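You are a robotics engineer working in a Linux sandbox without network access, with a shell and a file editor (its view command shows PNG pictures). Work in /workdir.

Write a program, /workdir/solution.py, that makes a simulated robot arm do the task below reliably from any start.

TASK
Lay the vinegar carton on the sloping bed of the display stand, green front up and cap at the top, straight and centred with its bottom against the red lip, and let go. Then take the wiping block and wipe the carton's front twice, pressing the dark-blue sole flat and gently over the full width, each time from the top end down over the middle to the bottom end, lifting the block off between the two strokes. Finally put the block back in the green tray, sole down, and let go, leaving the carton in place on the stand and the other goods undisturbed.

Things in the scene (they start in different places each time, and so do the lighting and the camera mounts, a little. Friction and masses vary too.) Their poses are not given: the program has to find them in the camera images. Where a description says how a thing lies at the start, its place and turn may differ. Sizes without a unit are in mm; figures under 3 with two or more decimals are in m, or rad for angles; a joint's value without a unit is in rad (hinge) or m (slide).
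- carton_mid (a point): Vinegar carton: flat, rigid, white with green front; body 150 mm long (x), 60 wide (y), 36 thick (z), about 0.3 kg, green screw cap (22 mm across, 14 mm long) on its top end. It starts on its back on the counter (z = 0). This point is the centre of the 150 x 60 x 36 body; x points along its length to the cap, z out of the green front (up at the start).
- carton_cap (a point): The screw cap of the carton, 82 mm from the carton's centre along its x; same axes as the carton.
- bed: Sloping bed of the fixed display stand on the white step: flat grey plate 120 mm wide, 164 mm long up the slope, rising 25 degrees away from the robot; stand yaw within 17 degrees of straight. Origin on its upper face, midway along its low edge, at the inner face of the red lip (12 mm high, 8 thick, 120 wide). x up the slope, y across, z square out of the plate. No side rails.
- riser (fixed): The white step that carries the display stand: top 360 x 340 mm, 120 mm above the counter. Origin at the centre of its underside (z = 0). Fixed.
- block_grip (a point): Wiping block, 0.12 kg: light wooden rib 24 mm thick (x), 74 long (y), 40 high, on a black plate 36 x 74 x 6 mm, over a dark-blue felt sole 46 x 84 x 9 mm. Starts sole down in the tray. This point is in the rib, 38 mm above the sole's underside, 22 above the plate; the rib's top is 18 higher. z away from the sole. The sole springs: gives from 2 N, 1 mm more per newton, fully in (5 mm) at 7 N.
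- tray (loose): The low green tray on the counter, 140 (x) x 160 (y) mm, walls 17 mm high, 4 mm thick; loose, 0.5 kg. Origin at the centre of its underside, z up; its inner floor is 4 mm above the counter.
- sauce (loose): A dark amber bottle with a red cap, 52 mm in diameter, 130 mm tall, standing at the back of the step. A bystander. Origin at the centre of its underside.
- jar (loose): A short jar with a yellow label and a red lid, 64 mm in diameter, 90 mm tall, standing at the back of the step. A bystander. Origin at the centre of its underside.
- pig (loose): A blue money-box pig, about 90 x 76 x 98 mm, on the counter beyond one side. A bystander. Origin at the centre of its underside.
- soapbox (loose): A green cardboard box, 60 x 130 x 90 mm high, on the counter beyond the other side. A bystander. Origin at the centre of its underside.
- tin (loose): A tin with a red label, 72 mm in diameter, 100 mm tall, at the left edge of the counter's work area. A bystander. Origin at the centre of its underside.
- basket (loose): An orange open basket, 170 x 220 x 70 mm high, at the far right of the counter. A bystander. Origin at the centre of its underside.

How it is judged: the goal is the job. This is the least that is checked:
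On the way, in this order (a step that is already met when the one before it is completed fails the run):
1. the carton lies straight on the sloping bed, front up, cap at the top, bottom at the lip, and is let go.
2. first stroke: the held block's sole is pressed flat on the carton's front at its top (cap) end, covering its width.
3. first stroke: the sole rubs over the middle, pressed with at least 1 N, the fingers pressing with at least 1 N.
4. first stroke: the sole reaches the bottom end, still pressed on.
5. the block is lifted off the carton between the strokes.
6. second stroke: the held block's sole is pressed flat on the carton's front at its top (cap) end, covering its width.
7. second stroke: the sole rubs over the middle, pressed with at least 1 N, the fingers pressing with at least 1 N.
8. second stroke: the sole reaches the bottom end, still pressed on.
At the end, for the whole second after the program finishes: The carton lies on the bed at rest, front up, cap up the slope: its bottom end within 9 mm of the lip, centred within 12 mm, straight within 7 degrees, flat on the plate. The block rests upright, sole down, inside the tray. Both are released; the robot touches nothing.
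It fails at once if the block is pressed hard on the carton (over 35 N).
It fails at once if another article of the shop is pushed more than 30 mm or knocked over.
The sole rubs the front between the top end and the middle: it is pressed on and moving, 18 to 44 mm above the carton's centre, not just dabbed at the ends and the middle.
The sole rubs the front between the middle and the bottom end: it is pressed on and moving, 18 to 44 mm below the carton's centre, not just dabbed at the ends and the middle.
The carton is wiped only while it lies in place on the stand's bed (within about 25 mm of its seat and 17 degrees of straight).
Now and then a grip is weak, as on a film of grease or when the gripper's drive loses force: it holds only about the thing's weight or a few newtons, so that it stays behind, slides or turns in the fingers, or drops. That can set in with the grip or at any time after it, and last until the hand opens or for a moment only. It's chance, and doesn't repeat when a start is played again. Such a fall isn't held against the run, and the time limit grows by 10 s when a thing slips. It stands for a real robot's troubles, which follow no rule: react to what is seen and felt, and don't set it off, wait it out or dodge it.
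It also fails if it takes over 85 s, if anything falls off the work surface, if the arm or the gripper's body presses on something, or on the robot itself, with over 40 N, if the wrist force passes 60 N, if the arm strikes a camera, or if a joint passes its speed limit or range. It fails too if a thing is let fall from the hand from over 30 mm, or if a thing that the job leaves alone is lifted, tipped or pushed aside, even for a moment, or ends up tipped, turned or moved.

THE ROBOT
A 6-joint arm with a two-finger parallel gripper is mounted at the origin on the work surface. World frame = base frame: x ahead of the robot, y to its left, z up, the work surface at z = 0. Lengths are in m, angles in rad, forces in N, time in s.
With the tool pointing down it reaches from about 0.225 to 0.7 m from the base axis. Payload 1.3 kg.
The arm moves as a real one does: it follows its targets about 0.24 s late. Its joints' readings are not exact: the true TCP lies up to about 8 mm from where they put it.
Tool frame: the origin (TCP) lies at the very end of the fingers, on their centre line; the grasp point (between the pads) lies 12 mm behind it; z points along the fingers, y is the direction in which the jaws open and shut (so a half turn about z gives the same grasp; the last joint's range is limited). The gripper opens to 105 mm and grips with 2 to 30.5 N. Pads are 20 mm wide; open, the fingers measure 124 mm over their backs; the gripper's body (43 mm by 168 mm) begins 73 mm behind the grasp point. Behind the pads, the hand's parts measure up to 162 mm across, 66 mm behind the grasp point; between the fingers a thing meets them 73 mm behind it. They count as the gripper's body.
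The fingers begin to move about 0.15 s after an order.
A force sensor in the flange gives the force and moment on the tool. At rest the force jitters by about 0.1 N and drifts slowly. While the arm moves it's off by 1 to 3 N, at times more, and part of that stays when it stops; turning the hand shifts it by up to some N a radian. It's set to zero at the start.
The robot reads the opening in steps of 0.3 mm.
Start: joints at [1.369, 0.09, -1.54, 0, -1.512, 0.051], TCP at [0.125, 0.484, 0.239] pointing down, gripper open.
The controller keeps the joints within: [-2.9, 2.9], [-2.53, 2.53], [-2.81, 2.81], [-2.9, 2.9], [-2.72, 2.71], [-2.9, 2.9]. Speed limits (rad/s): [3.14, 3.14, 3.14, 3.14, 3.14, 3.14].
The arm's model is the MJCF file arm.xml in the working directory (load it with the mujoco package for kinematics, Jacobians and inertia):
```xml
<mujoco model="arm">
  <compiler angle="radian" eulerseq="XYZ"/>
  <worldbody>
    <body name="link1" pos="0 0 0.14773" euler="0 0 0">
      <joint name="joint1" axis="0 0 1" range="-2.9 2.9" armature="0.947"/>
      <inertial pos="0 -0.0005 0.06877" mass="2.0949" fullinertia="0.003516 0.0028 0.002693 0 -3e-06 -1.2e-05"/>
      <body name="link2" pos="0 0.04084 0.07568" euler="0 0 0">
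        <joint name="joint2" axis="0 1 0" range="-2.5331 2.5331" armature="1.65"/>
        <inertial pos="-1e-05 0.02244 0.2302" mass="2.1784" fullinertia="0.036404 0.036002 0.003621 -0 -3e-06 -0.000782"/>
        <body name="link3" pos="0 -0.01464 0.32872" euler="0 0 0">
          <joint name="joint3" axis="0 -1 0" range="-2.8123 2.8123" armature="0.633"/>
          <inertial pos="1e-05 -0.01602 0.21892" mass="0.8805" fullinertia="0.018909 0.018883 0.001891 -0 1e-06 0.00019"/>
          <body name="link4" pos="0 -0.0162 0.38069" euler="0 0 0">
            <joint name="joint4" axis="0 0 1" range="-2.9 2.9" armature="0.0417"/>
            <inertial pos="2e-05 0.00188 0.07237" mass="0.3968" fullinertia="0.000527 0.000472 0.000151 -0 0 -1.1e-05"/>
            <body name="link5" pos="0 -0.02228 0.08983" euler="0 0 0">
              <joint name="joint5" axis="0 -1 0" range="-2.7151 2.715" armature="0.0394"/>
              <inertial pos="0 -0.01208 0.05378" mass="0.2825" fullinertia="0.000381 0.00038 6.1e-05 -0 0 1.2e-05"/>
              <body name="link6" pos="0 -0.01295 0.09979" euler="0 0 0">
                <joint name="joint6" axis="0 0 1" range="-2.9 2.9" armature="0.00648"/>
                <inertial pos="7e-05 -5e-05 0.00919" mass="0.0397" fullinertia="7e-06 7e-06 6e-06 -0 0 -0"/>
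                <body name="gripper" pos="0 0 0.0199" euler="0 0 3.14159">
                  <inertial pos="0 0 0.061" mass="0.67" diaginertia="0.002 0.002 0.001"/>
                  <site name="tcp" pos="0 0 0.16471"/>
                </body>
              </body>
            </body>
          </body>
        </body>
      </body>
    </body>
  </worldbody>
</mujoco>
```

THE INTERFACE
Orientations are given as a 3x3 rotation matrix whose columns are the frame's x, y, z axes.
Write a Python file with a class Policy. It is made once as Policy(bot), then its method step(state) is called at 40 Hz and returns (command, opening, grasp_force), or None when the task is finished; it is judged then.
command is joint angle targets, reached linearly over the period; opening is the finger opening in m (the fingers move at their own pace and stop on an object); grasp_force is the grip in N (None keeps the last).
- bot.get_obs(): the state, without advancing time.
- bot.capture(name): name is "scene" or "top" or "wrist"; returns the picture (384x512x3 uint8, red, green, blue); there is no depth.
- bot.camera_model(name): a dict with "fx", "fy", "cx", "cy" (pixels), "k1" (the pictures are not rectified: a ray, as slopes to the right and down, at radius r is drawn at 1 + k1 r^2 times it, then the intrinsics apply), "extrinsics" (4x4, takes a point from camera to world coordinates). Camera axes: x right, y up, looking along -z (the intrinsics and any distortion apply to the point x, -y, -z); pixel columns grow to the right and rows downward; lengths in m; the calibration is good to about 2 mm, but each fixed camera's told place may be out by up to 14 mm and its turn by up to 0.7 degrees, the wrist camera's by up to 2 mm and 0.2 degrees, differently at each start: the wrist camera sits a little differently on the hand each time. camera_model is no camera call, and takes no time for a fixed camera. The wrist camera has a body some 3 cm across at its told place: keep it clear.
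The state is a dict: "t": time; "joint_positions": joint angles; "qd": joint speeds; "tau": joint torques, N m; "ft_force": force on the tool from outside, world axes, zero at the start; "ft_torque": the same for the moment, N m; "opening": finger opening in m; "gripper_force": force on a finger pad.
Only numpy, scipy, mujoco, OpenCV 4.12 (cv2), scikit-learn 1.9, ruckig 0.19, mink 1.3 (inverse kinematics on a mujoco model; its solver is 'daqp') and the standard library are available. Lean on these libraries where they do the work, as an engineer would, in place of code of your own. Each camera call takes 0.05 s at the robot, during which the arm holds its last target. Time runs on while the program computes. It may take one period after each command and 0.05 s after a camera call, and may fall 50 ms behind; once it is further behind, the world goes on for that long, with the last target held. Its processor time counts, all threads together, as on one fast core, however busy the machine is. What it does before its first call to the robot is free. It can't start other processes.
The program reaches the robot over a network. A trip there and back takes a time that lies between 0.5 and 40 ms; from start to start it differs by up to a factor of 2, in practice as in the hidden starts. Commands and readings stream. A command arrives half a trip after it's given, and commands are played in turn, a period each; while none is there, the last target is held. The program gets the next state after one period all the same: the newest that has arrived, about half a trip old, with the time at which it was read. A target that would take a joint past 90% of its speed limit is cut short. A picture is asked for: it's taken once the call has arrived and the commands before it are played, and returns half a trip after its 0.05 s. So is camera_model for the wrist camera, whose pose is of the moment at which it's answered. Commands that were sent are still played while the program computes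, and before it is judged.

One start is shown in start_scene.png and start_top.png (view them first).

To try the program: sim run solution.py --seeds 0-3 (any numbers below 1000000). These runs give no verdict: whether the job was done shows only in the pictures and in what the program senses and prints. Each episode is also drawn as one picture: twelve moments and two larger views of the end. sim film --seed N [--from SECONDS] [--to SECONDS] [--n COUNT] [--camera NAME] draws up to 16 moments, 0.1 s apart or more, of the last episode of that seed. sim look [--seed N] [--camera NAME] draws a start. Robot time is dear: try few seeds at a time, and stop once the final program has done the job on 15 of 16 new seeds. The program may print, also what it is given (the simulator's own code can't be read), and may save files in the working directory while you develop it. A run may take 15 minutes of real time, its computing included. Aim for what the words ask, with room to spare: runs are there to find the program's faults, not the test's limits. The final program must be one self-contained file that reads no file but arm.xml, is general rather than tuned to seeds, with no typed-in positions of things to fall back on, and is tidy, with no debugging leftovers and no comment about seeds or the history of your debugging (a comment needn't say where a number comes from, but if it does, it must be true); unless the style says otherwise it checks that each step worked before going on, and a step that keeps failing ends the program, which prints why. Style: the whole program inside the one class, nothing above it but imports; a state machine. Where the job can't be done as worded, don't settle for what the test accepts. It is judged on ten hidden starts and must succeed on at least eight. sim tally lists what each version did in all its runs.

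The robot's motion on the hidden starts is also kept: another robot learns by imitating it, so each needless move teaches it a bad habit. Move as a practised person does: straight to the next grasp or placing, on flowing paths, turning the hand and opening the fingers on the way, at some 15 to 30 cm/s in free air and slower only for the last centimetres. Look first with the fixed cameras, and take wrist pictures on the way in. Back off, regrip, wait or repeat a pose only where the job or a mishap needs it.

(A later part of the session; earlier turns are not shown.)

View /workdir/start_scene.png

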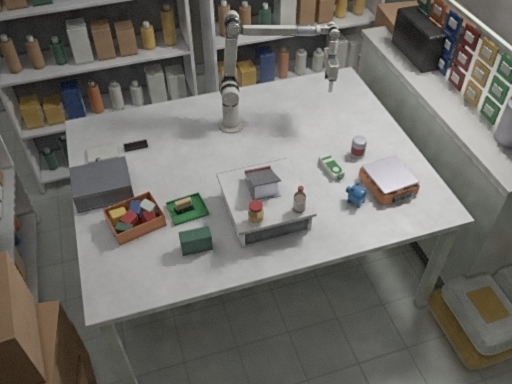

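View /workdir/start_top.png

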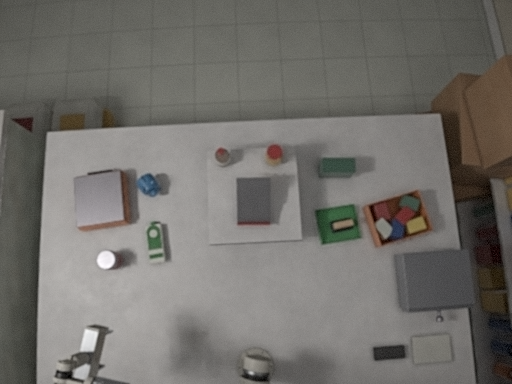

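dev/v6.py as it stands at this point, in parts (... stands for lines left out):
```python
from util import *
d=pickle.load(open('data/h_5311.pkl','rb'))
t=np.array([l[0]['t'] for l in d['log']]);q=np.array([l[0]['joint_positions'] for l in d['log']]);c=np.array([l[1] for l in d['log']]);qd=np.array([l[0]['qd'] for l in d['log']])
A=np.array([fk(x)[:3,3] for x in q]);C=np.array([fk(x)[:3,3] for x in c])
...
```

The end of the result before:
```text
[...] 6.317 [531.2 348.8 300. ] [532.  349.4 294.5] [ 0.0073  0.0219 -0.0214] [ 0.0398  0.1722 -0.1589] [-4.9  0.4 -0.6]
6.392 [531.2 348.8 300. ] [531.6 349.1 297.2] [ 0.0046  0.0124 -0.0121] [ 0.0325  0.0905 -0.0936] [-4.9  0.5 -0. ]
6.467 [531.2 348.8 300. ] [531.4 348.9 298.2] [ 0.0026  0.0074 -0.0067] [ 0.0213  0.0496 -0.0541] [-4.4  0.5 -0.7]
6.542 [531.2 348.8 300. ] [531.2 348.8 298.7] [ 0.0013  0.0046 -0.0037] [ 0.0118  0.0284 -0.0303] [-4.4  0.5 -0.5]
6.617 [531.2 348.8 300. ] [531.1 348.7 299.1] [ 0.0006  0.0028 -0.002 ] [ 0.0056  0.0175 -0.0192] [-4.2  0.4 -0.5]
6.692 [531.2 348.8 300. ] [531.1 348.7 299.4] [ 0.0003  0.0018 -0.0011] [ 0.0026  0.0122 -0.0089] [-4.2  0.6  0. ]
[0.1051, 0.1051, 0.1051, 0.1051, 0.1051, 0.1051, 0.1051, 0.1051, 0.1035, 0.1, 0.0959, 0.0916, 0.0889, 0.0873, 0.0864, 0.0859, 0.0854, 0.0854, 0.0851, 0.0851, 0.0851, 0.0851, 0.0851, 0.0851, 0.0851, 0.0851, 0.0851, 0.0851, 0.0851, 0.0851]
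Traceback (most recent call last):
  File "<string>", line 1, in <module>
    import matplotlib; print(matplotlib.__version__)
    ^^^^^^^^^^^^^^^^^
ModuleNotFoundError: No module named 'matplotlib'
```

```bash
cd /workdir; cat > solution.py <<'E'
from collections import Counter, deque
from itertools import product

import cv2
import mink
import mujoco
import numpy as np
from ruckig import InputParameter, OutputParameter, Ruckig, Synchronization
from scipy.interpolate import BSpline, CubicHermiteSpline
from scipy.optimize import least_squares
from scipy.spatial.transform import Rotation


class Policy:
    """Lays the carton on the stand, wipes it twice and puts the block away.

    A state machine. Each state is a generator that yields once per control period and returns
    the name of the next state; a Mishap raised in any of them leads to the state 'recover'.
    Poses are 4x4 matrices in metres. The carton's frame lies on its front, the block's under
    its sole, the tray's under its floor, the bed's at the lip and the step's on its top.
    """

    class Mishap(Exception):
        """A step did not work."""

    DT = 0.025
    TRIES = 4                   # mishaps in one state that end the program
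    CRUISE = 0.28
    STROKE_SPEED = 0.09
    CREEP = 0.012
    LEVER = 0.15                # metres of path that a radian of turn counts for
    DOWN = np.diag([1.0, -1.0, -1.0])
    GRIP = 28.0
    PRESS = 5.0                 # force of the sole on the carton
    SOLE_PRELOAD = 2.0
    SOLE_RATE = 1000.0
    STROKE_END = 0.057          # of the sole's centre from the carton's
    SLOPE = np.radians(25)
    STEP_HEIGHT = 0.12
    STAND_HEIGHT = 0.03         # of the bed's low edge over the step, roughly
    CARTON_LENGTH = 0.15
    CARTON_HEIGHT = 0.036
    BLOCK_HEIGHT = 0.056
    TRAY_FLOOR = 0.004

    # Boxes as (lower corner, upper corner) in the frame of the thing they belong to.
    CARTON = ((-0.075, -0.03, -0.036), (0.089, 0.03, 0.0))
    BLOCK = ((-0.023, -0.042, 0.0), (0.023, 0.042, 0.056))
    SOLE = ((-0.023, -0.042, 0.0), (0.023, 0.042, 0.016))
    RIB = ((-0.012, -0.037, 0.016), (0.012, 0.037, 0.056))
    TRAY = ((-0.07, -0.08, 0.0), (0.07, 0.08, 0.017))
    LIP = ((-0.008, -0.06, 0.0), (0.0, 0.06, 0.012))
    STAND = ((-0.008, -0.06, -0.1), (0.164, 0.06, 0.012))
    STEP = ((-0.18, -0.17, -0.12), (0.18, 0.17, 0.0))
    PALM = ((-0.0215, -0.084, -0.15), (0.0215, 0.084, -0.085))

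    SOLID = {'carton': [CARTON], 'block': [SOLE, RIB]}
    WIDTH = {'carton': 0.06, 'block': 0.024}        # between the pads
    OPEN = {'carton': 0.084, 'block': 0.052}
    # Per thing: its colour, the height of its coloured face and the half size of its template.
    LOOKS = {'carton': ('green', 0.0, 0.1), 'block': ('wood', 0.056, 0.06),
             'tray': ('green', 0.012, 0.12), 'bed': ('red', 0.009, 0.1)}
    # How far a fit may move a pose: standard deviations of x, y, z and the turns about them.
    RESTING = (0.02, 0.02, 0.004, 0.004, 0.004, 0.2)
    LOOSE = (0.02, 0.02, 0.02, 0.2, 0.2, 0.2)

    def __init__(self, bot):
        cv2.setNumThreads(1)
        self.bot = bot
        model = mujoco.MjModel.from_xml_path('arm.xml')
        self.solver = mink.Configuration(model)
        self.reader = mink.Configuration(model)
        self.ik_task = mink.FrameTask('tcp', 'site', position_cost=1.0, orientation_cost=0.3)
        self.ik_limits = [mink.ConfigurationLimit(model),
                          mink.VelocityLimit(model, {f'joint{i}': 2.4 for i in range(1, 7)})]
        self.label = self.label_outlines()

        self.wrist = bot.camera_model('wrist')
        self.obs = bot.get_obs()
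        self.solver.update(self.obs['joint_positions'])
        self.hand = self.target = self.tcp(self.obs['joint_positions'])
        self.mount = np.linalg.inv(self.hand) @ self.wrist['extrinsics']
        self.opening = self.obs['opening']
        self.forces = deque(maxlen=18)

        self.pose = {}              # where each thing is believed to be
        self.rough = set()          # things that only the top camera has seen
        self.held = None
        self.in_hand = None         # pose of the held thing in the tool frame
        self.placed = False
        self.strokes = 0
        self.mishaps = Counter()
        self.enter('survey')

    # ---------------------------------------------------------------- state machine

    def step(self, state):
        self.obs = state
        self.hand = self.tcp(state['joint_positions'])
        self.forces.append(np.array(state['ft_force']))
        while self.state != 'end':
            try:
                next(self.action)
                return self.joint_targets(), self.opening, self.GRIP
            except StopIteration as finished:
                self.enter(finished.value)
            except self.Mishap as mishap:
                print(f"{state['t']:.1f} s, {self.state}: {mishap}")
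                self.mishaps[self.state] += 1
                if self.mishaps[self.state] < self.TRIES:
                    self.enter('recover')
                else:
                    print(f'Giving up: {self.state} keeps failing.')
                    self.enter('end')
        return None

    def enter(self, state):
        self.state = state
        if state != 'end':
            self.action = getattr(self, state)()

    def survey(self):
        """Finds everything roughly with the top camera."""
        view = self.top_view()
        turns = np.radians(np.arange(0, 360, 6))
        centre, reach = (0.48, 0.0), (0.26, 0.5)
        self.find_rough(view, 'carton', self.frame((*centre, self.CARTON_HEIGHT)), reach, turns)
        self.find_rough(view, 'tray', self.frame((*centre, 0)), reach, turns[:30])
        self.find_rough(view, 'block', self.pose['tray'] @ self.frame((0, 0, self.TRAY_FLOOR)),
                        (0.06, 0.06), turns[:30])
        self.find_rough(view, 'bed', self.frame((*centre, self.STEP_HEIGHT + self.STAND_HEIGHT)),
                        (0.26, 0.25), np.radians(np.arange(-24, 25, 3)))
        self.pose['bed'] = self.pose['bed'] @ self.frame(turn=(0, -self.SLOPE, 0))
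        self.pose['step'] = self.find_step(view)
        self.rough.add('step')
        yield
        return 'pick_carton'

    def pick_carton(self):
        self.placed = False
        yield from self.pick('carton')
        return 'place_carton'

    def place_carton(self):
        """Sets the carton on the bed a little above the lip, slides it down to it and lets go."""
        def over_seat():
            return self.hand_for(self.seat() @ self.frame((0.005, 0, 0.005)))

        yield from self.travel(over_seat, self.CREEP, leave=self.check_grip,
                               looks=[(0.4, self.look_at_bed), (0.16, self.look_at_bed)])
        along, _, normal = self.pose['bed'][:3, :3].T
        if (yield from self.touch(-normal, 0.016)) is None:
            raise self.Mishap('the carton did not meet the bed')
        self.target = self.shifted(self.hand, 0.0008 * normal)
        yield from self.wait(0.2)
        if (yield from self.touch(-along, 0.014)) is not None:
            self.target = self.shifted(self.target, along * (along @ (self.hand - self.target)[:3, 3]))
        yield from self.release()
        return 'pick_block'

    def pick_block(self):
        yield from self.pick('block', leave=None if self.placed else self.check_seat)
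        return 'wipe'

    def wipe(self):
        """One stroke: comes down on the cap end and rubs to the bottom end."""
        def over_top():
            return self.hand_for(self.sole_at(self.STROKE_END, 0.005))

        if self.distance(self.target, over_top()) < 0.16:
            up = self.shifted(self.target, 0.04 * self.pose['carton'][:3, 2])
            over = self.hand_for(self.sole_at(self.STROKE_END, 0.04))
            yield from self.follow([up, over, over_top()], 0.2, self.CREEP, over_top,
                                   looks=[(0.08, self.check_grip)])
        else:
            yield from self.travel(over_top, self.CREEP, leave=self.check_grip,
                                   looks=[(0.12, self.look_at_carton)])
        along, _, normal = self.pose['carton'][:3, :3].T
        zero = yield from self.touch(-normal, 0.02)
        if zero is None:
            raise self.Mishap('the sole did not meet the carton')
        yield from self.rub(along, normal, zero)
        self.strokes += 1
        return 'wipe' if self.strokes < 2 else 'return_block'

    def return_block(self):
        def over_floor():
            floor = self.pose['tray'] @ self.frame((0, 0, self.TRAY_FLOOR + 0.005))
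            hands = [self.hand_for(floor @ self.frame(turn=(0, 0, turn))) for turn in (0, np.pi)]
            return max(hands, key=lambda hand: hand[:3, 0] @ heading)

        heading = self.target[:3, 0]
        yield from self.travel(over_floor, self.CREEP, leave=self.check_wiped)
        if (yield from self.touch(np.array([0, 0, -1.0]), 0.018)) is None:
            raise self.Mishap("the block did not meet the tray's floor")
        self.target = self.hand
        yield from self.release()
        return 'withdraw'

    def withdraw(self):
        yield from self.follow([self.shifted(self.target, (0, 0, 0.09))])
        yield from self.arrive(0.01)
        if not self.refine(self.wrist_view(), 'block', self.RESTING) or not self.block_in_tray():
            raise self.Mishap('the block does not stand in the tray')
        print(f"Done after {self.obs['t']:.1f} s.")
        return 'end'

    def recover(self):
        yield
        return 'end'

    # ---------------------------------------------------------------- skills

    def pick(self, name, leave=None):
        """Goes to a thing, looking at it on the way in, and grips it."""
        def grasp():
            hand, self.opening = self.choose_grasp(name)
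            return hand

        def look():
            return self.look_at(name)

        yield from self.travel(grasp, leave=leave, looks=[(0.2, look), (0.06, look)], needed=True)
        yield from self.arrive(0.005)
        yield from self.close(name)

    def close(self, name):
        self.opening = 0.0
        openings = deque(maxlen=4)
        for _ in range(round(2.0 / self.DT)):
            yield
            openings.append(self.obs['opening'])
            if (len(openings) == 4 and np.ptp(openings) < 0.0005
                    and self.obs['gripper_force'] > 0.5 * self.GRIP):
                break
        else:
            raise self.Mishap(f'the grip on the {name} is weak')
        if abs(self.obs['opening'] - self.WIDTH[name]) > 0.005:
            raise self.Mishap(f'the fingers did not close on the {name}')
        self.held = name
        self.in_hand = self.between_pads(np.linalg.inv(self.hand) @ self.pose[name])

    def release(self):
        name, self.held = self.held, None
        self.opening = self.OPEN[name]
        for _ in range(round(1.5 / self.DT)):
            self.pose[name] = self.hand @ self.in_hand
            yield
            if self.obs['opening'] > self.WIDTH[name] + 0.008:
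                return
        raise self.Mishap('the fingers do not open')

    def touch(self, direction, reach):
        """Creeps until something pushes back. Returns the force read before that, or None."""
        steps = round(reach / (self.CREEP * self.DT))
        for i in range(steps + round(0.4 / self.DT)):
            zero = np.median(list(self.forces)[:12], axis=0)
            if (zero - self.force()) @ direction > 2.2:
                return zero
            if i < steps:
                self.target = self.shifted(self.target, direction * self.CREEP * self.DT)
            yield from self.tick()
        return None

    def rub(self, along, normal, zero):
        """Presses the sole on and draws it down the carton, keeping the force steady."""
        pressed = min((self.force() - zero) @ normal, self.PRESS)
        start = self.shifted(self.target, normal * (normal @ (self.hand - self.target)[:3, 3]
                                                    - (self.PRESS - pressed) / self.SOLE_RATE))
        self.target = start
        yield from self.wait(0.2)
        timer, now, out = self.timer([2 * self.STROKE_END], [self.STROKE_SPEED], [0.3])
        depth, light = 0.0, 0
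        while -along @ (self.hand - start)[:3, 3] < 2 * self.STROKE_END - 0.004:
            timer.update(now, out)
            out.pass_to_input(now)
            pressed = (self.force() - zero) @ normal
            depth += np.clip(self.PRESS - pressed, -6, 4) / self.SOLE_RATE * 1.2 * self.DT
            light = light + 1 if pressed < 1.0 else 0
            if light > 6 or pressed > 22 or abs(depth) > 0.01:
                raise self.Mishap(f'the sole presses with {pressed:.0f} N')
            self.target = self.shifted(start, -along * out.new_position[0] - normal * depth)
            yield from self.tick()

    # ---------------------------------------------------------------- where things go

    def seat(self):
        return self.pose['bed'] @ self.frame((self.CARTON_LENGTH / 2, 0, self.CARTON_HEIGHT))

    def sole_at(self, x, z):
        """The held block's pose over the carton's front."""
        flipped = (self.target @ self.in_hand)[:3, 0] @ self.pose['carton'][:3, 0] < 0
        return self.pose['carton'] @ self.frame((x, 0, z), (0, 0, np.pi * flipped))

    def hand_for(self, pose):
        return pose @ np.linalg.inv(self.in_hand)

    def block_in_tray(self):
        sole = self.apply(np.linalg.inv(self.pose['tray']) @ self.pose['block'], self.corners(self.SOLE))
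        return bool((np.abs(sole[:, :2]) < self.TRAY[1][:2]).all() and sole[:, 2].min() < 0.012)

    def choose_grasp(self, name):
        """The hand's pose and opening: square on, or leaning away from the step if it is near."""
        pose = self.pose[name]
        if name == 'carton':
            spin = 0.0
            tip, shifts = -0.018, (0, 0.007, 0.014)
        else:
            spin = -np.pi / 2 if self.cross(pose[:2, 0], pose[:2, 3]) < 0 else np.pi / 2
            tip, shifts = 0.026, (0, 0.008)
        away = np.sign(pose[:3, 1] @ (pose - self.pose['step'])[:3, 3])
        options = []
        for shift, lean in product(shifts, np.radians([0, 3, 6, 9, 12])):
            hand = pose @ self.frame((0, away * shift, tip), (-away * lean, 0, 0)) @ self.frame(turn=(0, 0, spin))
            hand[:3, :3] = hand[:3, :3] @ self.DOWN
            opening = self.OPEN[name] + 1.4 * shift * (name == 'carton')
            points = self.apply(hand, self.hand_points(opening))
            gap = self.clearance(points, self.pose['step'], self.STEP).min()
            options.append((max(0.012 - gap, 0) * 10 + shift + 0.12 * lean, hand, opening))
        return min(options, key=lambda option: option[0])[1:]

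    def between_pads(self, pose):
        """A held thing's pose in the tool frame, centred and squared as the pads force it."""
        axes = pose[:3, :3].T
        across = axes[np.argmax(np.abs(axes[:, 1]))]
        turn = Rotation.align_vectors([(0, np.sign(across[1]), 0)], [across])[0].as_matrix()
        squared = pose.copy()
        squared[:3, :3] = turn @ pose[:3, :3]
        squared[1, 3] = 0.0
        return squared

    # ---------------------------------------------------------------- checks

    def look_at(self, name):
        if self.coverage(name) < 0.7:
            return None
        view = self.wrist_view()
        flat = self.pose[name][2, 2] > 0.995
        found = self.acquire(view, name, self.RESTING if flat else self.LOOSE)
        if found and name == 'block':
            self.acquire(view, 'tray', self.RESTING)
        return found

    def look_at_bed(self):
        if self.coverage('bed') < (0.7 if 'bed' in self.rough else 0.4):
            return None
        view = self.wrist_view()
        self.check_grip(view)
        return self.acquire(view, 'bed', self.RESTING)

    def look_at_carton(self):
        view = self.wrist_view()
        self.check_grip(view)
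        self.refine(view, 'carton', (0.003, 0.003, 0.002, 0.002, 0.002, 0.02), 0.3)
        return True

    def check_grip(self, view=None):
        """Looks whether the held thing has shifted in the fingers."""
        view = view or self.wrist_view()
        seen, support = self.fit(view, self.held, view['hand'] @ self.in_hand, self.LOOSE)
        return True

    def check_seat(self):
        view = self.wrist_view()
        if not self.refine(view, 'carton', self.LOOSE):
            raise self.Mishap('the carton is not where it was put')
        self.refine(view, 'bed', (0.003, 0.003, 0.002, 0.002, 0.002, 0.02), 0.3)
        self.placed = self.seated()
        if not self.placed:
            raise self.Mishap('the carton does not lie in its seat')
        self.pose['carton'][:3, :3] = self.squared_to_bed(self.pose['carton'])
        return True

    def check_wiped(self):
        return self.look_at_carton()

    def seated(self):
        error = np.linalg.inv(self.seat()) @ self.pose['carton']
        turn = np.degrees(Rotation.from_matrix(error[:3, :3]).as_rotvec())
        return bool((np.abs(error[:3, 3]) < (0.005, 0.007, 0.007)).all() and np.abs(turn).max() < 4)

    def squared_to_bed(self, pose):
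        turn = Rotation.align_vectors([self.pose['bed'][:3, 2]], [pose[:3, 2]])[0]
        return turn.as_matrix() @ pose[:3, :3]

    # ---------------------------------------------------------------- motion

    def tcp(self, joints):
        self.reader.update(np.asarray(joints))
        return self.reader.get_transform_frame_to_world('tcp', 'site').as_matrix()

    def joint_targets(self):
        self.ik_task.set_target(mink.SE3.from_matrix(self.target))
        speeds = mink.solve_ik(self.solver, [self.ik_task], self.DT, 'daqp', damping=1e-5, limits=self.ik_limits)
        self.solver.integrate_inplace(speeds, self.DT)
        return self.solver.q

    def force(self):
        return np.mean(list(self.forces)[-3:], axis=0)

    def tick(self):
        """One control period, watching the grip."""
        yield
        if self.held and self.obs['opening'] < self.WIDTH[self.held] - 0.006:
            raise self.Mishap(f'the {self.held} slipped out of the fingers')

    def wait(self, seconds):
        for _ in range(round(seconds / self.DT)):
            yield from self.tick()

    def arrive(self, tolerance):
        """Lets the lagging arm catch up with its target."""
        for _ in range(round(1.5 / self.DT)):
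            if self.distance(self.hand, self.target) < tolerance:
                return
            yield from self.tick()
        raise self.Mishap('the arm did not arrive')

    def timer(self, goal, speed, acceleration):
        """A jerk-limited motion from rest at zero, each coordinate at its own pace."""
        size = len(goal)
        now = InputParameter(size)
        now.synchronization = Synchronization.No
        now.target_position = goal
        now.max_velocity = speed
        now.max_acceleration = acceleration
        now.max_jerk = [8.0] * size
        return Ruckig(size, self.DT), now, OutputParameter(size)

    def travel(self, aim, end_speed=0.0, **watching):
        """Goes up, across and down to aim() in one curve, as low as the step and the stand allow."""
        start, goal = self.target, aim()
        points = self.hand_points(max(self.opening, self.obs['opening']))
        if self.held:
            points = np.vstack([points, self.apply(self.in_hand, self.edge_points(self.SOLID[self.held][0]))])
        obstacles = [(self.pose['step'], self.STEP), (self.pose['bed'], self.STAND)]
        if self.placed:
            obstacles.append((self.pose['carton'], self.CARTON))
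        for height in np.arange(0.2, 0.42, 0.02):
            route = [*self.ascent(start, height), *self.ascent(goal, height)[::-1], goal]
            arc, path = self.curve([start, *route], 40)
            swept = self.apply(self.from_vector(path), points)
            gaps = np.min([self.clearance(swept, *obstacle).min(axis=1) for obstacle in obstacles], axis=0)
            if (gaps[(arc > 0.06) & (arc < arc[-1] - 0.06)] > min(0.03, max(gaps[0], gaps[-1], 0.03))).all():
                break
            if (gaps > np.minimum(0.03, np.minimum(gaps[0] + 0.1 * arc, gaps[-1] + 0.1 * (arc[-1] - arc)) - 0.003)).all():
                break
        yield from self.follow(route, self.CRUISE, end_speed, aim, **watching)

    def ascent(self, hand, height):
        """Control poses that lead straight out from a pose: upward, or square to the bed."""
        on_bed = self.clearance(hand[:3, 3], self.pose['bed'], self.STAND) < 0.08
        up = self.pose['bed'][:3, 2] if on_bed else np.array([0, 0, 1.0])
        rise = max((height - hand[2, 3]) / up[2], 0.08 * on_bed)
        return [self.shifted(hand, up * rise * part) for part in (0.3, 1.0)] if rise > 0.02 else []

    def curve(self, poses, samples):
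        """A spline that rounds the corners between poses: arc lengths and pose vectors."""
        degree = min(2, len(poses) - 1)
        knots = np.r_[[0] * degree, np.linspace(0, 1, len(poses) - degree + 1), [1] * degree]
        path = BSpline(knots, [self.to_vector(pose) for pose in poses], degree)(np.linspace(0, 1, samples))
        return np.r_[0, np.cumsum(np.linalg.norm(np.diff(path, axis=0), axis=1))], path

    def follow(self, route, speed=CRUISE, end_speed=0.0, aim=None, leave=None, looks=(), needed=False):
        """Moves along a route while taking wrist pictures, bending its end to the newest aim().

        leave() is called once the hand has come away from the start. Each of looks is a distance
        from the end and a function, called from there on until it gives True (None: not yet in
        view). If a look is needed, the hand stays short of the end until one has worked.
        """
        arc, path = self.curve([self.target, *route], 300)
        length, looks = arc[-1], list(looks)
        timer, now, out = self.timer([length] + [0.0] * 6, [speed] + [0.1] * 6, [0.7] + [0.5] * 6)
        now.min_acceleration = [-0.45] + [-0.5] * 6
        start, shift, next_look, held_up = self.hand, np.zeros(6), 0.0, 0.0
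        while True:
            done = now.current_position[0]
            if self.obs['t'] >= next_look:
                found = None
                if leave and self.distance(self.hand, start) > 0.03:
                    found, leave = leave(), None
                elif looks and length - done < looks[0][0]:
                    found = looks[0][1]()
                    if found:
                        looks, needed = looks[1:], False
                if found is not None:
                    next_look = self.obs['t'] + 0.25
                    shift = self.to_vector(aim()) - path[-1]
            stop = max(length - 0.06, 0.0) if needed else length
            now.target_position = [stop, *shift]
            timer.update(now, out)
            out.pass_to_input(now)
            done, *bend = out.new_position
            self.target = self.from_vector(np.array([np.interp(done, arc, axis) for axis in path.T]) + bend)
            yield from self.tick()
            if needed:
                held_up += self.DT * (stop - done < 1e-4)
                if held_up > 1.0:
                    raise self.Mishap('the wrist camera does not find what the hand is going to')
            elif (length - done < 2e-4 and np.abs(shift - bend).max() < 2e-4):
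                return

    def hand_points(self, opening):
        """Points along the edges of the palm and the fingers, in the tool frame."""
        half = opening / 2
        boxes = (self.PALM, ((-0.01, -half - 0.01, -0.078), (0.01, half + 0.01, 0.0)),
                 ((-0.0215, -half - 0.029, -0.085), (0.0215, half + 0.029, -0.078)))
        return np.vstack([self.edge_points(box) for box in boxes])

    # ---------------------------------------------------------------- cameras

    def top_view(self):
        return self.view(self.bot.capture('top'), self.bot.camera_model('top'))

    def wrist_view(self):
        """A wrist picture with the hand's pose at the moment it was taken."""
        before = self.obs
        picture = self.bot.capture('wrist')
        after = self.obs = self.bot.get_obs()
        joints = CubicHermiteSpline(*([obs[key] for obs in (before, after)]
                                      for key in ('t', 'joint_positions', 'qd')))
        hand = self.tcp(joints(max(after['t'] - 0.05, before['t'])))
        return self.view(picture, self.wrist_at(hand))

    def wrist_at(self, hand):
        return dict(self.wrist, extrinsics=hand @ self.mount, hand=hand)

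    def view(self, picture, camera):
        """A camera model together with its picture, split into colour channels."""
        sample = picture[::6, ::6].reshape(-1, 3).astype(np.float32)
        grey = sample[np.ptp(sample, axis=1) < 0.25 * sample.max(axis=1)]
        red, green, blue = (plane.astype(np.float32) / level
                            for plane, level in zip(cv2.split(picture), np.median(grey, axis=0)))
        light = (red + green + blue) / 3
        scale = 1 / (light + 0.15)
        return dict(camera, grey=light, white=red,
                    green=np.maximum(green - np.maximum(red, blue), 0) * scale,
                    red=np.maximum(red - np.maximum(green, blue), 0) * scale,
                    wood=np.maximum(np.minimum(red - green, green - blue), 0) * scale * 2)

    @staticmethod
    def project(camera, points):
        local = (points - camera['extrinsics'][:3, 3]) @ camera['extrinsics'][:3, :3]
        slopes = local[..., :2] * (1, -1) / np.maximum(-local[..., 2:], 1e-3)
        slopes = slopes * (1 + camera['k1'] * np.minimum((slopes ** 2).sum(-1, keepdims=True), 2))
        return slopes * (camera['fx'], camera['fy']) + (camera['cx'], camera['cy'])

    @staticmethod
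    def sample(image, pixels):
        return cv2.remap(image, pixels.astype(np.float32), None, cv2.INTER_LINEAR)

    def clear_pixels(self, camera, name):
        """Mask of the picture's parts in which neither the hand nor a thing hides the named one."""
        mask = np.zeros((384, 512), np.uint8)
        mask[4:-4, 4:-4] = 1
        if 'hand' not in camera:
            return mask
        hand, half = camera['hand'], self.obs['opening'] / 2
        mask[346:] = 0
        solids = []
        for side in (1, -1):
            finger = [(x, side * (half + y), z) for x in (-0.011, 0.011)
                      for y, z in ((0, 0), (0.006, 0), (0, -0.04), (0.012, -0.078), (0.024, -0.078))]
            slide = self.corners(((-0.02, side * (half + 0.008), -0.085), (0.024, side * 0.1, -0.074)))
            solids += [self.apply(hand, np.array(finger)), self.apply(hand, slide)]
        if self.held and self.held != name:
            solids += [self.apply(hand @ self.in_hand, self.corners(box)) for box in self.SOLID[self.held]]
        if name == 'bed' and self.held != 'carton':
            solids.append(self.apply(self.pose['carton'], self.corners(self.CARTON)))
        for solid in solids:
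            hull = cv2.convexHull(np.round(self.project(camera, solid)).astype(np.int32))
            cv2.fillConvexPoly(mask, hull, 0)
            cv2.polylines(mask, [hull], True, 0, 5)
        return mask

    def coverage(self, name):
        """The share of a thing's outline that the wrist camera could see now."""
        camera, pose = self.wrist_at(self.hand), self.pose[name]
        points = np.vstack([edge[1] for edge in self.outline(camera, name, pose)])
        pixels = self.project(camera, self.apply(pose, points))
        return self.sample(self.clear_pixels(camera, name), pixels[None]).mean()

    # ---------------------------------------------------------------- finding things roughly

    @staticmethod
    def label_outlines():
        """The green parts of the carton's front: closed lines with the green on their left."""
        angles = np.linspace(-np.pi / 2, np.pi / 2, 17)
        arch = np.c_[0.0462 + 0.0276 * np.cos(angles), 0.0276 * np.sin(angles)]
        angles = np.linspace(0, -2 * np.pi, 24, endpoint=False)
        disc = np.c_[0.0401 + 0.0155 * np.cos(angles), 0.0155 * np.sin(angles)]
        stripe = [(-0.0404, -0.0276), (-0.0404, 0.0276), (-0.059, 0.0276), (-0.059, -0.0276)]
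        return [np.vstack([arch, (-0.0242, 0.0276), (-0.0242, -0.0276)]), disc, np.array(stripe)]

    def template(self, name, turn, cell):
        """A thing's coloured face as seen from above; rows run along x and columns along y."""
        boxes = {'block': self.RIB, 'tray': self.TRAY, 'bed': ((-0.011, -0.06, 0), (0.003, 0.06, 0))}
        shapes = self.label if name == 'carton' else [self.corners(boxes[name])[[0, 2, 6, 4], :2]]
        half, fine = round(self.LOOKS[name][2] / cell), 3
        rotation = np.array([[np.cos(turn), np.sin(turn)], [-np.sin(turn), np.cos(turn)]])
        canvas = np.zeros(((2 * half + 1) * fine,) * 2, np.float32)
        cv2.fillPoly(canvas, [np.round((shape @ rotation / cell + half)[:, ::-1] * fine + 1).astype(np.int32)
                              for shape in shapes], 1)
        return cv2.resize(canvas, (2 * half + 1,) * 2, interpolation=cv2.INTER_AREA)

    def rectify(self, view, image, plane, rows, columns, cell):
        """An image redrawn on a plane, so many cells to either side of its origin."""
        x, y = np.mgrid[-rows:rows + 1, -columns:columns + 1] * cell
        return self.sample(image, self.project(view, self.apply(plane, np.dstack([x, y, 0 * x]))))

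    def match(self, view, name, guess, reach, turns, cell):
        """Slides and turns a thing in the plane of a guessed pose. Returns the best pose and its score."""
        colour, height, half = self.LOOKS[name]
        rows, columns = (round(extent / cell) for extent in reach)
        margin = round(half / cell)
        image = self.rectify(view, view[colour], guess @ self.frame((0, 0, height)),
                             rows + margin, columns + margin, cell)
        image[::2, ::2] += 0.03     # a faint pattern, so that blank areas score nothing
        results = []
        for turn in turns:
            scores = cv2.matchTemplate(image, self.template(name, turn, cell), cv2.TM_CCOEFF_NORMED)
            _, score, _, (column, row) = cv2.minMaxLoc(scores)
            results.append((score, (row - rows) * cell, (column - columns) * cell, turn))
        score, x, y, turn = max(results)
        return guess @ self.frame((x, y, 0), (0, 0, turn)), score

    def find_rough(self, view, name, guess, reach, turns):
        pose, _ = self.match(view, name, guess, reach, turns, 0.006)
        pose, score = self.match(view, name, pose, (0.008, 0.008), np.radians(np.arange(-6, 7, 1.5)), 0.002)
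        if score < 0.5:
            raise self.Mishap(f'the top camera does not find the {name}')
        self.pose[name] = pose
        self.rough.add(name)

    def find_step(self, view):
        """The rectangle around the stand, brighter than its surroundings, that fits the step's top."""
        cell, cells, slack = 0.002, 170, 65
        long, wide = (round(extent / cell) for extent in self.STEP[1][:2])
        middle = self.apply(self.pose['bed'], np.array([0.08, 0, 0]))
        results = []
        for turn in np.radians([-1.5, 0, 1.5]):
            plane = self.frame((*middle[:2], self.STEP_HEIGHT), (0, 0, turn))
            image = np.log(self.rectify(view, view['grey'], plane, cells, cells, cell) + 0.05)
            image = cv2.GaussianBlur(image, (0, 0), 1.0)
            ends = cv2.blur(np.tanh(cv2.blur(np.gradient(image, axis=0), (15, 1)) / 0.012), (2 * wide, 1))
            sides = cv2.blur(np.tanh(cv2.blur(np.gradient(image, axis=1), (1, 15)) / 0.012), (1, 2 * long))
            rows, columns = np.mgrid[-slack:slack + 1, -slack:slack + 1] + cells
            scores = (ends[rows - long, columns] - ends[rows + long, columns]
                      + sides[rows, columns - wide] - sides[rows, columns + wide])
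            _, score, _, (column, row) = cv2.minMaxLoc(scores)
            results.append((score, plane @ self.frame(((row - slack) * cell, (column - slack) * cell, 0))))
        return max(results, key=lambda result: result[0])[1]

    # ---------------------------------------------------------------- measuring them exactly

    def outline(self, camera, name, pose):
        """A thing's edges as (channel, points, directions, sign of the step toward their left)."""
        def along(channel, corners, sign, closed=True):
            points, directions = [], []
            for a, b in zip(corners, np.roll(corners, -1, axis=0)[:None if closed else -1]):
                length = np.linalg.norm(b - a)
                count = max(round(length / 0.005), 1)
                points += [a + (b - a) * (i + 0.75) / (count + 0.5) for i in range(count)]
                directions += [(b - a) / length] * count
            return channel, np.array(points), np.array(directions), sign

        def silhouette(channel, box):
            corners = self.corners(box)
            pixels = self.project(camera, self.apply(pose, corners)).astype(np.float32)
            return along(channel, corners[cv2.convexHull(pixels, clockwise=True, returnPoints=False).ravel()], 1)

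        if name == 'carton':
            return [along('white', np.c_[line, np.zeros(len(line))], -1) for line in self.label]
        if name == 'bed':
            plate = np.array([(0.01, -0.06, 0), (0.164, -0.06, 0), (0.164, 0.06, 0), (0.01, 0.06, 0)])
            return [silhouette('red', self.LIP), along('grey', plate, 0, closed=False)]
        return [silhouette('wood', self.RIB) if name == 'block' else silhouette('green', self.TRAY)]

    def edges_near(self, view, name, pose, window, mask):
        """Searches across a thing's outline: its points, their normals, the edges found and a visible count."""
        found, visible = [], 0
        offsets = np.arange(-window - 2, window + 3)
        for channel, points, directions, sign in self.outline(view, name, pose):
            pixels = self.project(view, self.apply(pose, points))
            tangents = self.project(view, self.apply(pose, points + 0.001 * directions)) - pixels
            tangents /= np.linalg.norm(tangents, axis=1, keepdims=True)
            normals = tangents[:, ::-1] * (1, -1)
            lines = pixels[:, None] + offsets[:, None] * normals[:, None]
            profile = np.mean([self.sample(view[channel], lines + side * tangents[:, None])
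                               for side in (-1.5, 0, 1.5)], axis=0)
            slope = profile[:, 2:] - profile[:, :-2]
            slope = slope * sign if sign else np.abs(slope)
            clear = self.sample(mask, lines[:, 2:-2])
            weighted = np.minimum(slope[:, 1:-1], 1.0) * clear * (1 - 0.5 * (offsets[2:-2] / window) ** 2)
            rows, best = np.arange(len(points)), weighted.argmax(axis=1) + 1
            before, peak, after = (slope[rows, best + i] for i in (-1, 0, 1))
            fraction = np.clip(0.5 * (after - before) / np.maximum(2 * peak - before - after, 1e-6), -1, 1)
            edges = pixels + (offsets[best + 1] + fraction)[:, None] * normals
            shown = clear[:, window] > 0
            good = shown & (peak > 0.05)
            visible += shown.sum()
            found.append(np.c_[points, normals, edges][good])
        found = np.vstack(found)
        return found[:, :3], found[:, 3:5], found[:, 5:], visible

    def fit(self, view, name, guess, spread):
        """Pulls a thing's outline onto the edges in a picture.

        Returns the pose and the share of the visible outline that then lies on an edge.
        """
        def moved(change):
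            pose = self.shifted(guess, change[:3] * spread[:3])
            pose[:3, :3] = cv2.Rodrigues(change[3:] * spread[3:])[0] @ guess[:3, :3]
            return pose

        def misfit(change):
            gaps = ((self.project(view, self.apply(moved(change), points)) - edges) * normals).sum(axis=1)
            return np.r_[gaps / np.sqrt(np.sqrt(1 + (gaps / tolerance) ** 2)), 1.5 * change]

        mask, change = self.clear_pixels(view, name), np.zeros(6)
        for window, tolerance in ((10, 1.5), (5, 0.7), (3, 0.5)):
            points, normals, edges, visible = self.edges_near(view, name, moved(change), window, mask)
            if len(points) < 15:
                return guess, 0.0
            result = least_squares(misfit, change, method='lm', ftol=1e-3, max_nfev=60)
            change = result.x
        return moved(change), (np.abs(result.fun[:-6]) < 0.9).sum() / visible

    def refine(self, view, name, spread, support=0.6):
        pose, share = self.fit(view, name, self.pose[name], spread)
        if share >= support:
            self.pose[name] = pose
        return share >= support

    def acquire(self, view, name, spread):
        """Measures a thing in a wrist picture; what the top camera was out by is corrected for all."""
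        guess = self.pose[name]
        if name in self.rough:
            guess, _ = self.match(view, name, guess, (0.045, 0.045), np.radians([-3, 0, 3]), 0.002)
        pose, share = self.fit(view, name, guess, spread)
        if share < 0.55:
            return False
        if name in self.rough:
            self.rough.remove(name)
            for other in self.rough:
                self.pose[other] = self.shifted(self.pose[other], (pose - self.pose[name])[:3, 3])
        self.pose[name] = pose
        return True

    # ---------------------------------------------------------------- geometry

    @staticmethod
    def frame(position=(0, 0, 0), turn=(0, 0, 0)):
        pose = np.eye(4)
        pose[:3, :3] = cv2.Rodrigues(np.array(turn, float))[0]
        pose[:3, 3] = position
        return pose

    @staticmethod
    def shifted(pose, offset):
        pose = pose.copy()
        pose[:3, 3] += offset
        return pose

    @staticmethod
    def apply(pose, points):
        origin = pose[:3, 3] if pose.ndim == 2 else pose[:, None, :3, 3]
        return points @ np.swapaxes(pose[..., :3, :3], -1, -2) + origin

    @staticmethod
    def distance(a, b):
        return np.linalg.norm(a[:3, 3] - b[:3, 3])

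    @staticmethod
    def cross(a, b):
        return a[0] * b[1] - a[1] * b[0]

    @staticmethod
    def corners(box):
        return np.array(list(product(*zip(*box))))

    @staticmethod
    def edge_points(box):
        """The corners of a box and points between them."""
        return np.array(list(product(*(np.linspace(low, high, count)
                                       for low, high, count in zip(*box, (3, 5, 2))))))

    def clearance(self, points, pose, box):
        """Distances from points to a box, negative inside it."""
        local = self.apply(np.linalg.inv(pose), points)
        outside = np.maximum(box[0] - local, local - box[1])
        return np.linalg.norm(np.maximum(outside, 0), axis=-1) + np.minimum(outside.max(axis=-1), 0)

    def to_vector(self, hand):
        """A hand pose as six lengths: its position and its turn away from pointing down."""
        return np.r_[hand[:3, 3], self.LEVER * Rotation.from_matrix(hand[:3, :3] @ self.DOWN).as_rotvec()]

    def from_vector(self, vector):
        hand = np.zeros((*vector.shape[:-1], 4, 4))
        hand[..., :3, :3] = Rotation.from_rotvec(vector[..., 3:] / self.LEVER).as_matrix() @ self.DOWN
        hand[..., :3, 3] = vector[..., :3]
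        hand[..., 3, 3] = 1.0
        return hand
E
cat > dev/off.py <<'E'
import sys,time; sys.path.insert(0,'/workdir')
from util import *
from solution import Policy
H=pickle.load(open('data/h_5311.pkl','rb'))
class Bot:
    def __init__(s,img,top): s.img=img;s.top=top
    def camera_model(s,n): return H['wm'] if n=='wrist' else s.top
    def get_obs(s): return H['o']
    def capture(s,n): return s.img
def draw(P,view,img,name,pose,col=(255,255,0),k=1):
    for e in P.outline(view,name,pose):
        for u in P.project(view,P.apply(pose,e[1])): cv2.circle(img,tuple(np.round((u+.5)*k-.5).astype(int)),1,col,-1)
def sh(T): return np.r_[T[:3,3]*1e3,np.degrees(Rot.from_matrix(T[:3,:3]).as_euler('ZYX'))].round(1)
E
cat > dev/t1.py <<'E'
from off import *
ims=[]
for s in range(8,56):
    img=cv2.imread(f'looks/top_{s}.png')[...,::-1].copy()
    P=Policy(Bot(img,H['top'][1])); t=time.process_time()
    sc=[];m=P.match
    def mm(*a):
        r=m(*a);sc.append(round(r[1],2));return r
    P.match=mm
    try: next(P.action)
    except Exception as e: print(s,e,sc);continue
    t=time.process_time()-t
    I=np.linalg.inv(P.pose['step'])
    print(s,round(t,2),sc[1::2],*[sh(I@P.pose[n])[[0,1,3]] for n in ('carton','bed','tray')],sh(np.linalg.inv(P.pose['tray'])@P.pose['block'])[[0,1,3]])
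    big=cv2.resize(img,None,fx=1.5,fy=1.5)
    for u in P.project(H['top'][1],P.apply(P.pose['step'],P.edge_points(((-.18,-.17,0),(.18,.17,0))))): cv2.circle(big,tuple(np.round((u+.5)*1.5-.5).astype(int)),1,(255,0,0),-1)
    ims.append(big[190:410,270:510])
cv2.imwrite('v.png',np.vstack([np.hstack(ims[i:i+8]) for i in range(0,48,8)])[...,::-1])
E
python dev/t1.py
```

View /workdir/v.png

```text
8 0.12 [0.88, 0.86, 0.88, 0.91] [-100.9  364.9  -28.5] [-104.3   57.7   -4.5] [-154.7 -376.     3. ] [-12.   6.   0.]
9 0.12 [0.85, 0.85, 0.92, 0.9] [ -91.1 -293.1  -18. ] [-114.    34.8  -15. ] [-133.3  310.9  172.5] [-8.  0. -6.]
10 0.11 [0.88, 0.84, 0.9, 0.9] [-106.8  325.     7.5] [-128.3   -3.7    4.5] [-127.3 -342.2   13.5] [-18.  12.  12.]
11 0.11 [0.87, 0.84, 0.89, 0.89] [-165.6  271.   -16.5] [-128.3  -23.8  -19.5] [-199.8 -394.5  148.5] [-2. -2. -0.]
12 0.11 [0.87, 0.86, 0.91, 0.9] [-186.4  286.8  -34.5] [-120.3  -23.7    4.5] [-168.1 -260.9    1.5] [-4. 14. -3.]
13 0.11 [0.86, 0.84, 0.9, 0.88] [-269.  -285.6  -10.5] [-196.3  -67.7    4.5] [-217.1  285.9   12. ] [ -6. -16.   0.]
14 0.11 [0.85, 0.86, 0.86, 0.88] [-235.1  302.8    7.5] [-103.9   10.5    7.5] [-123.1 -329.8  172.5] [16. -6. -3.]
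15 0.11 [0.84, 0.85, 0.9, 0.89] [-120.5 -370.7   25.5] [-123.9    2.5    7.5] [-112.5  347.2  163.5] [ 5.2 15.9 12. ]
16 0.11 [0.87, 0.84, 0.9, 0.91] [-118.  -272.6  -24. ] [-57.9  12.5   7.5] [-11.4 315.9  19.5] [ -2. -16.  -6.]
17 0.11 [0.84, 0.85, 0.91, 0.9] [-150.5  418.1  -24. ] [-120.3  -34.3   -4.5] [-158.6 -311.6    1.5] [ 0. 10. -6.]
18 0.11 [0.86, 0.86, 0.84, 0.79] [-184.8  300.   -16.5] [-126.5   64.1    1.5] [-198.  -413.9   -1.5] [ 4. 12.  3.]
19 0.12 [0.87, 0.84, 0.91, 0.9] [-186.  -320.6   30. ] [-123.3  -37.2   10.5] [-152.1  318.     7.5] [ -8.  -12.4   9. ]
20 0.12 [0.83, 0.85, 0.93, 0.9] [-107.7 -300.8   13.5] [-108.5    4.9  -13.5] [-216.6  370.5  166.5] [-10.   23.6 171. ]
21 0.13 [0.87, 0.82, 0.88, 0.9] [-182.1 -362.3  -16.5] [-126.5   17.9   -1.5] [-40.3 328.4  13.5] [-16. -14.  -6.]
22 0.11 [0.85, 0.85, 0.82, 0.89] [-203.6 -258.1    1.5] [-198.5  -69.9    1.5] [-239.1  329.2    7.5] [12. -6. 12.]
23 0.13 [0.88, 0.86, 0.86, 0.89] [-229.5  273.9   -1.5] [-193.3   39.2  -10.5] [-290.6 -319.8  166.5] [  2. -10.   6.]
24 0.12 [0.87, 0.86, 0.88, 0.88] [-218.9  314.2    7.5] [-115.3   -7.2   10.5] [-199.9 -343.3    7.5] [-21.2  -2.5 171. ]
25 0.12 [0.87, 0.83, 0.89, 0.87] [-163.9 -312.1   24. ] [-114.3  -92.2   19.5] [-132.5  316.8  166.5] [ 0. -2. -3.]
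26 0.13 [0.86, 0.84, 0.88, 0.84] [-201.4  317.7  -13.5] [-108.5   40.1    1.5] [-175.5 -354.8  160.5] [  4.  -12.4  12. ]
27 0.13 [0.85, 0.85, 0.88, 0.89] [-236.1  458.1   -4.5] [-114.3   82.2  -19.5] [-242.9 -352.6  154.5] [-4.  0. -0.]
28 0.12 [0.86, 0.83, 0.89, 0.88] [-134.7 -251.4   -4.5] [-128.5  -74.9   13.5] [-86.3 344.2  22.5] [-18.  -6. 168.]
29 0.12 [0.88, 0.85, 0.9, 0.9] [-212.7  378.8   24. ] [-202.1  -48.4   -6. ] [-229.6 -332.6   12. ] [11.2  3.9 12. ]
30 0.12 [0.85, 0.83, 0.91, 0.88] [-215.4  301.6  -28.5] [-193.9   51.5   -7.5] [-235.9 -415.3    9. ] [ 2.8 14.5 12. ]
31 0.13 [0.85, 0.84, 0.87, 0.91] [-91.3 298.5   4.5] [-110.5   38.9  -13.5] [ -65.  -302.4   -1.5] [-12.  -2.   6.]
32 0.13 [0.86, 0.81, 0.89, 0.9] [-120.8 -277.5    1.5] [-111.5   -2.6   16.5] [-162.6  327.4  175.5] [  8.8  15.5 171. ]
33 0.12 [0.88, 0.84, 0.9, 0.91] [-141.8 -352.8  -22.5] [-121.9    2.5    7.5] [-130.8  295.   159. ] [-10.  20.  -0.]
34 0.13 [0.86, 0.83, 0.91, 0.87] [-142.6 -306.7   37.5] [-108.5  -16.9   13.5] [-128.4  310.6   19.5] [ 12. -20.   6.]
35 0.12 [0.88, 0.82, 0.84, 0.82] [-130.3  297.1   19.5] [-100.5  -54.1   -1.5] [ -92.5 -404.2  160.5] [26. -6. -6.]
36 0.12 [0.83, 0.83, 0.88, 0.9] [-148.1 -435.4  -22.5] [-112.5   26.1    1.5] [-176.   304.5  175.5] [14.  6. -0.]
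37 0.12 [0.86, 0.86, 0.91, 0.9] [-76.  243.7  12. ] [-102.   -50.8   15. ] [-165.6 -370.1   18. ] [-8. 14. -6.]
38 0.12 [0.86, 0.83, 0.91, 0.88] [-108.4 -372.   -27. ] [-105.3   46.8   10.5] [-85.  305.  166.5] [ 8. 10.  6.]
39 0.12 [0.88, 0.86, 0.82, 0.89] [-58.8 266.5   7.5] [-117.3   27.2  -10.5] [ -92.5 -307.3  166.5] [  3.2 -15.5 171. ]
40 0.12 [0.84, 0.84, 0.89, 0.9] [-140.7  360.7  -34.5] [-126.5   27.9   -1.5] [-193.8 -302.1  160.5] [ 16. -12.  -3.]
41 0.13 [0.87, 0.84, 0.89, 0.86] [-193.8  358.    25.5] [-104.5   50.1    1.5] [-240.9 -317.6    1.5] [ 14. -10.  -6.]
42 0.12 [0.88, 0.83, 0.88, 0.88] [-99.4 428.7   1.5] [-107.9  -65.5    7.5] [-102.2 -305.6    1.5] [ -2. -14.   6.]
43 0.13 [0.88, 0.85, 0.91, 0.91] [-232.3 -258.4   18. ] [-103.9    2.5    7.5] [-67.  372.3 163.5] [10. -6.  0.]
44 0.12 [0.83, 0.85, 0.9, 0.89] [-131.   335.9   36. ] [-98.9 -32.9 -12. ] [-221.5 -291.1    6. ] [10. 18. -6.]
45 0.12 [0.88, 0.84, 0.89, 0.9] [-211.6 -240.6    7.5] [-101.9   -7.5    7.5] [-76.3 373.3  10.5] [  6.   6. 168.]
46 0.12 [0.86, 0.84, 0.9, 0.82] [-178.4  318.1   19.5] [-110.3   54.3    4.5] [-123.1 -370.2    1.5] [-22.  -8.   0.]
47 0.12 [0.85, 0.84, 0.9, 0.9] [ -78.5 -258.1   12. ] [-126.9   79.1  -12. ] [-108.9  373.7    6. ] [-11.6   2.  168. ]
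48 0.12 [0.85, 0.86, 0.89, 0.87] [-112.8 -293.4  -40.5] [-110.5   18.1    1.5] [-202.   377.4  169.5] [-8. -2. -3.]
49 0.12 [0.86, 0.83, 0.89, 0.85] [-135.5  349.6   19.5] [-104.1   16.4    6. ] [-123.4 -340.3   21. ] [-21.6  -4.5 171. ]
50 0.12 [0.87, 0.85, 0.89, 0.91] [-148.   391.9   33. ] [-95.5 -13.4 -16.5] [-139.  -287.5  159. ] [  4. -14.   3.]
51 0.12 [0.85, 0.83, 0.89, 0.91] [-90.3 288.7  43.5] [-121.9   26.5    7.5] [ -76.6 -434.6  163.5] [18. -2.  6.]
52 0.13 [0.87, 0.86, 0.9, 0.91] [-145.   307.5   24. ] [-126.3   13.7   -4.5] [-228.  -366.3   22.5] [ -0.8   2.1 168. ]
53 0.12 [0.86, 0.84, 0.93, 0.9] [-148.3 -372.7  -30. ] [-100.9  -67.1   12. ] [-123.5  328.6  172.5] [-12.   4.   6.]
54 0.12 [0.86, 0.85, 0.86, 0.89] [-116.8  332.3    1.5] [-110.3  -67.7    4.5] [-248.6 -271.3   13.5] [12. 18.  3.]
55 0.13 [0.87, 0.86, 0.9, 0.84] [-201.5 -360.7   13.5] [-104.5   64.9  -13.5] [-141.2  294.4  175.5] [16.  4. -6.]
```

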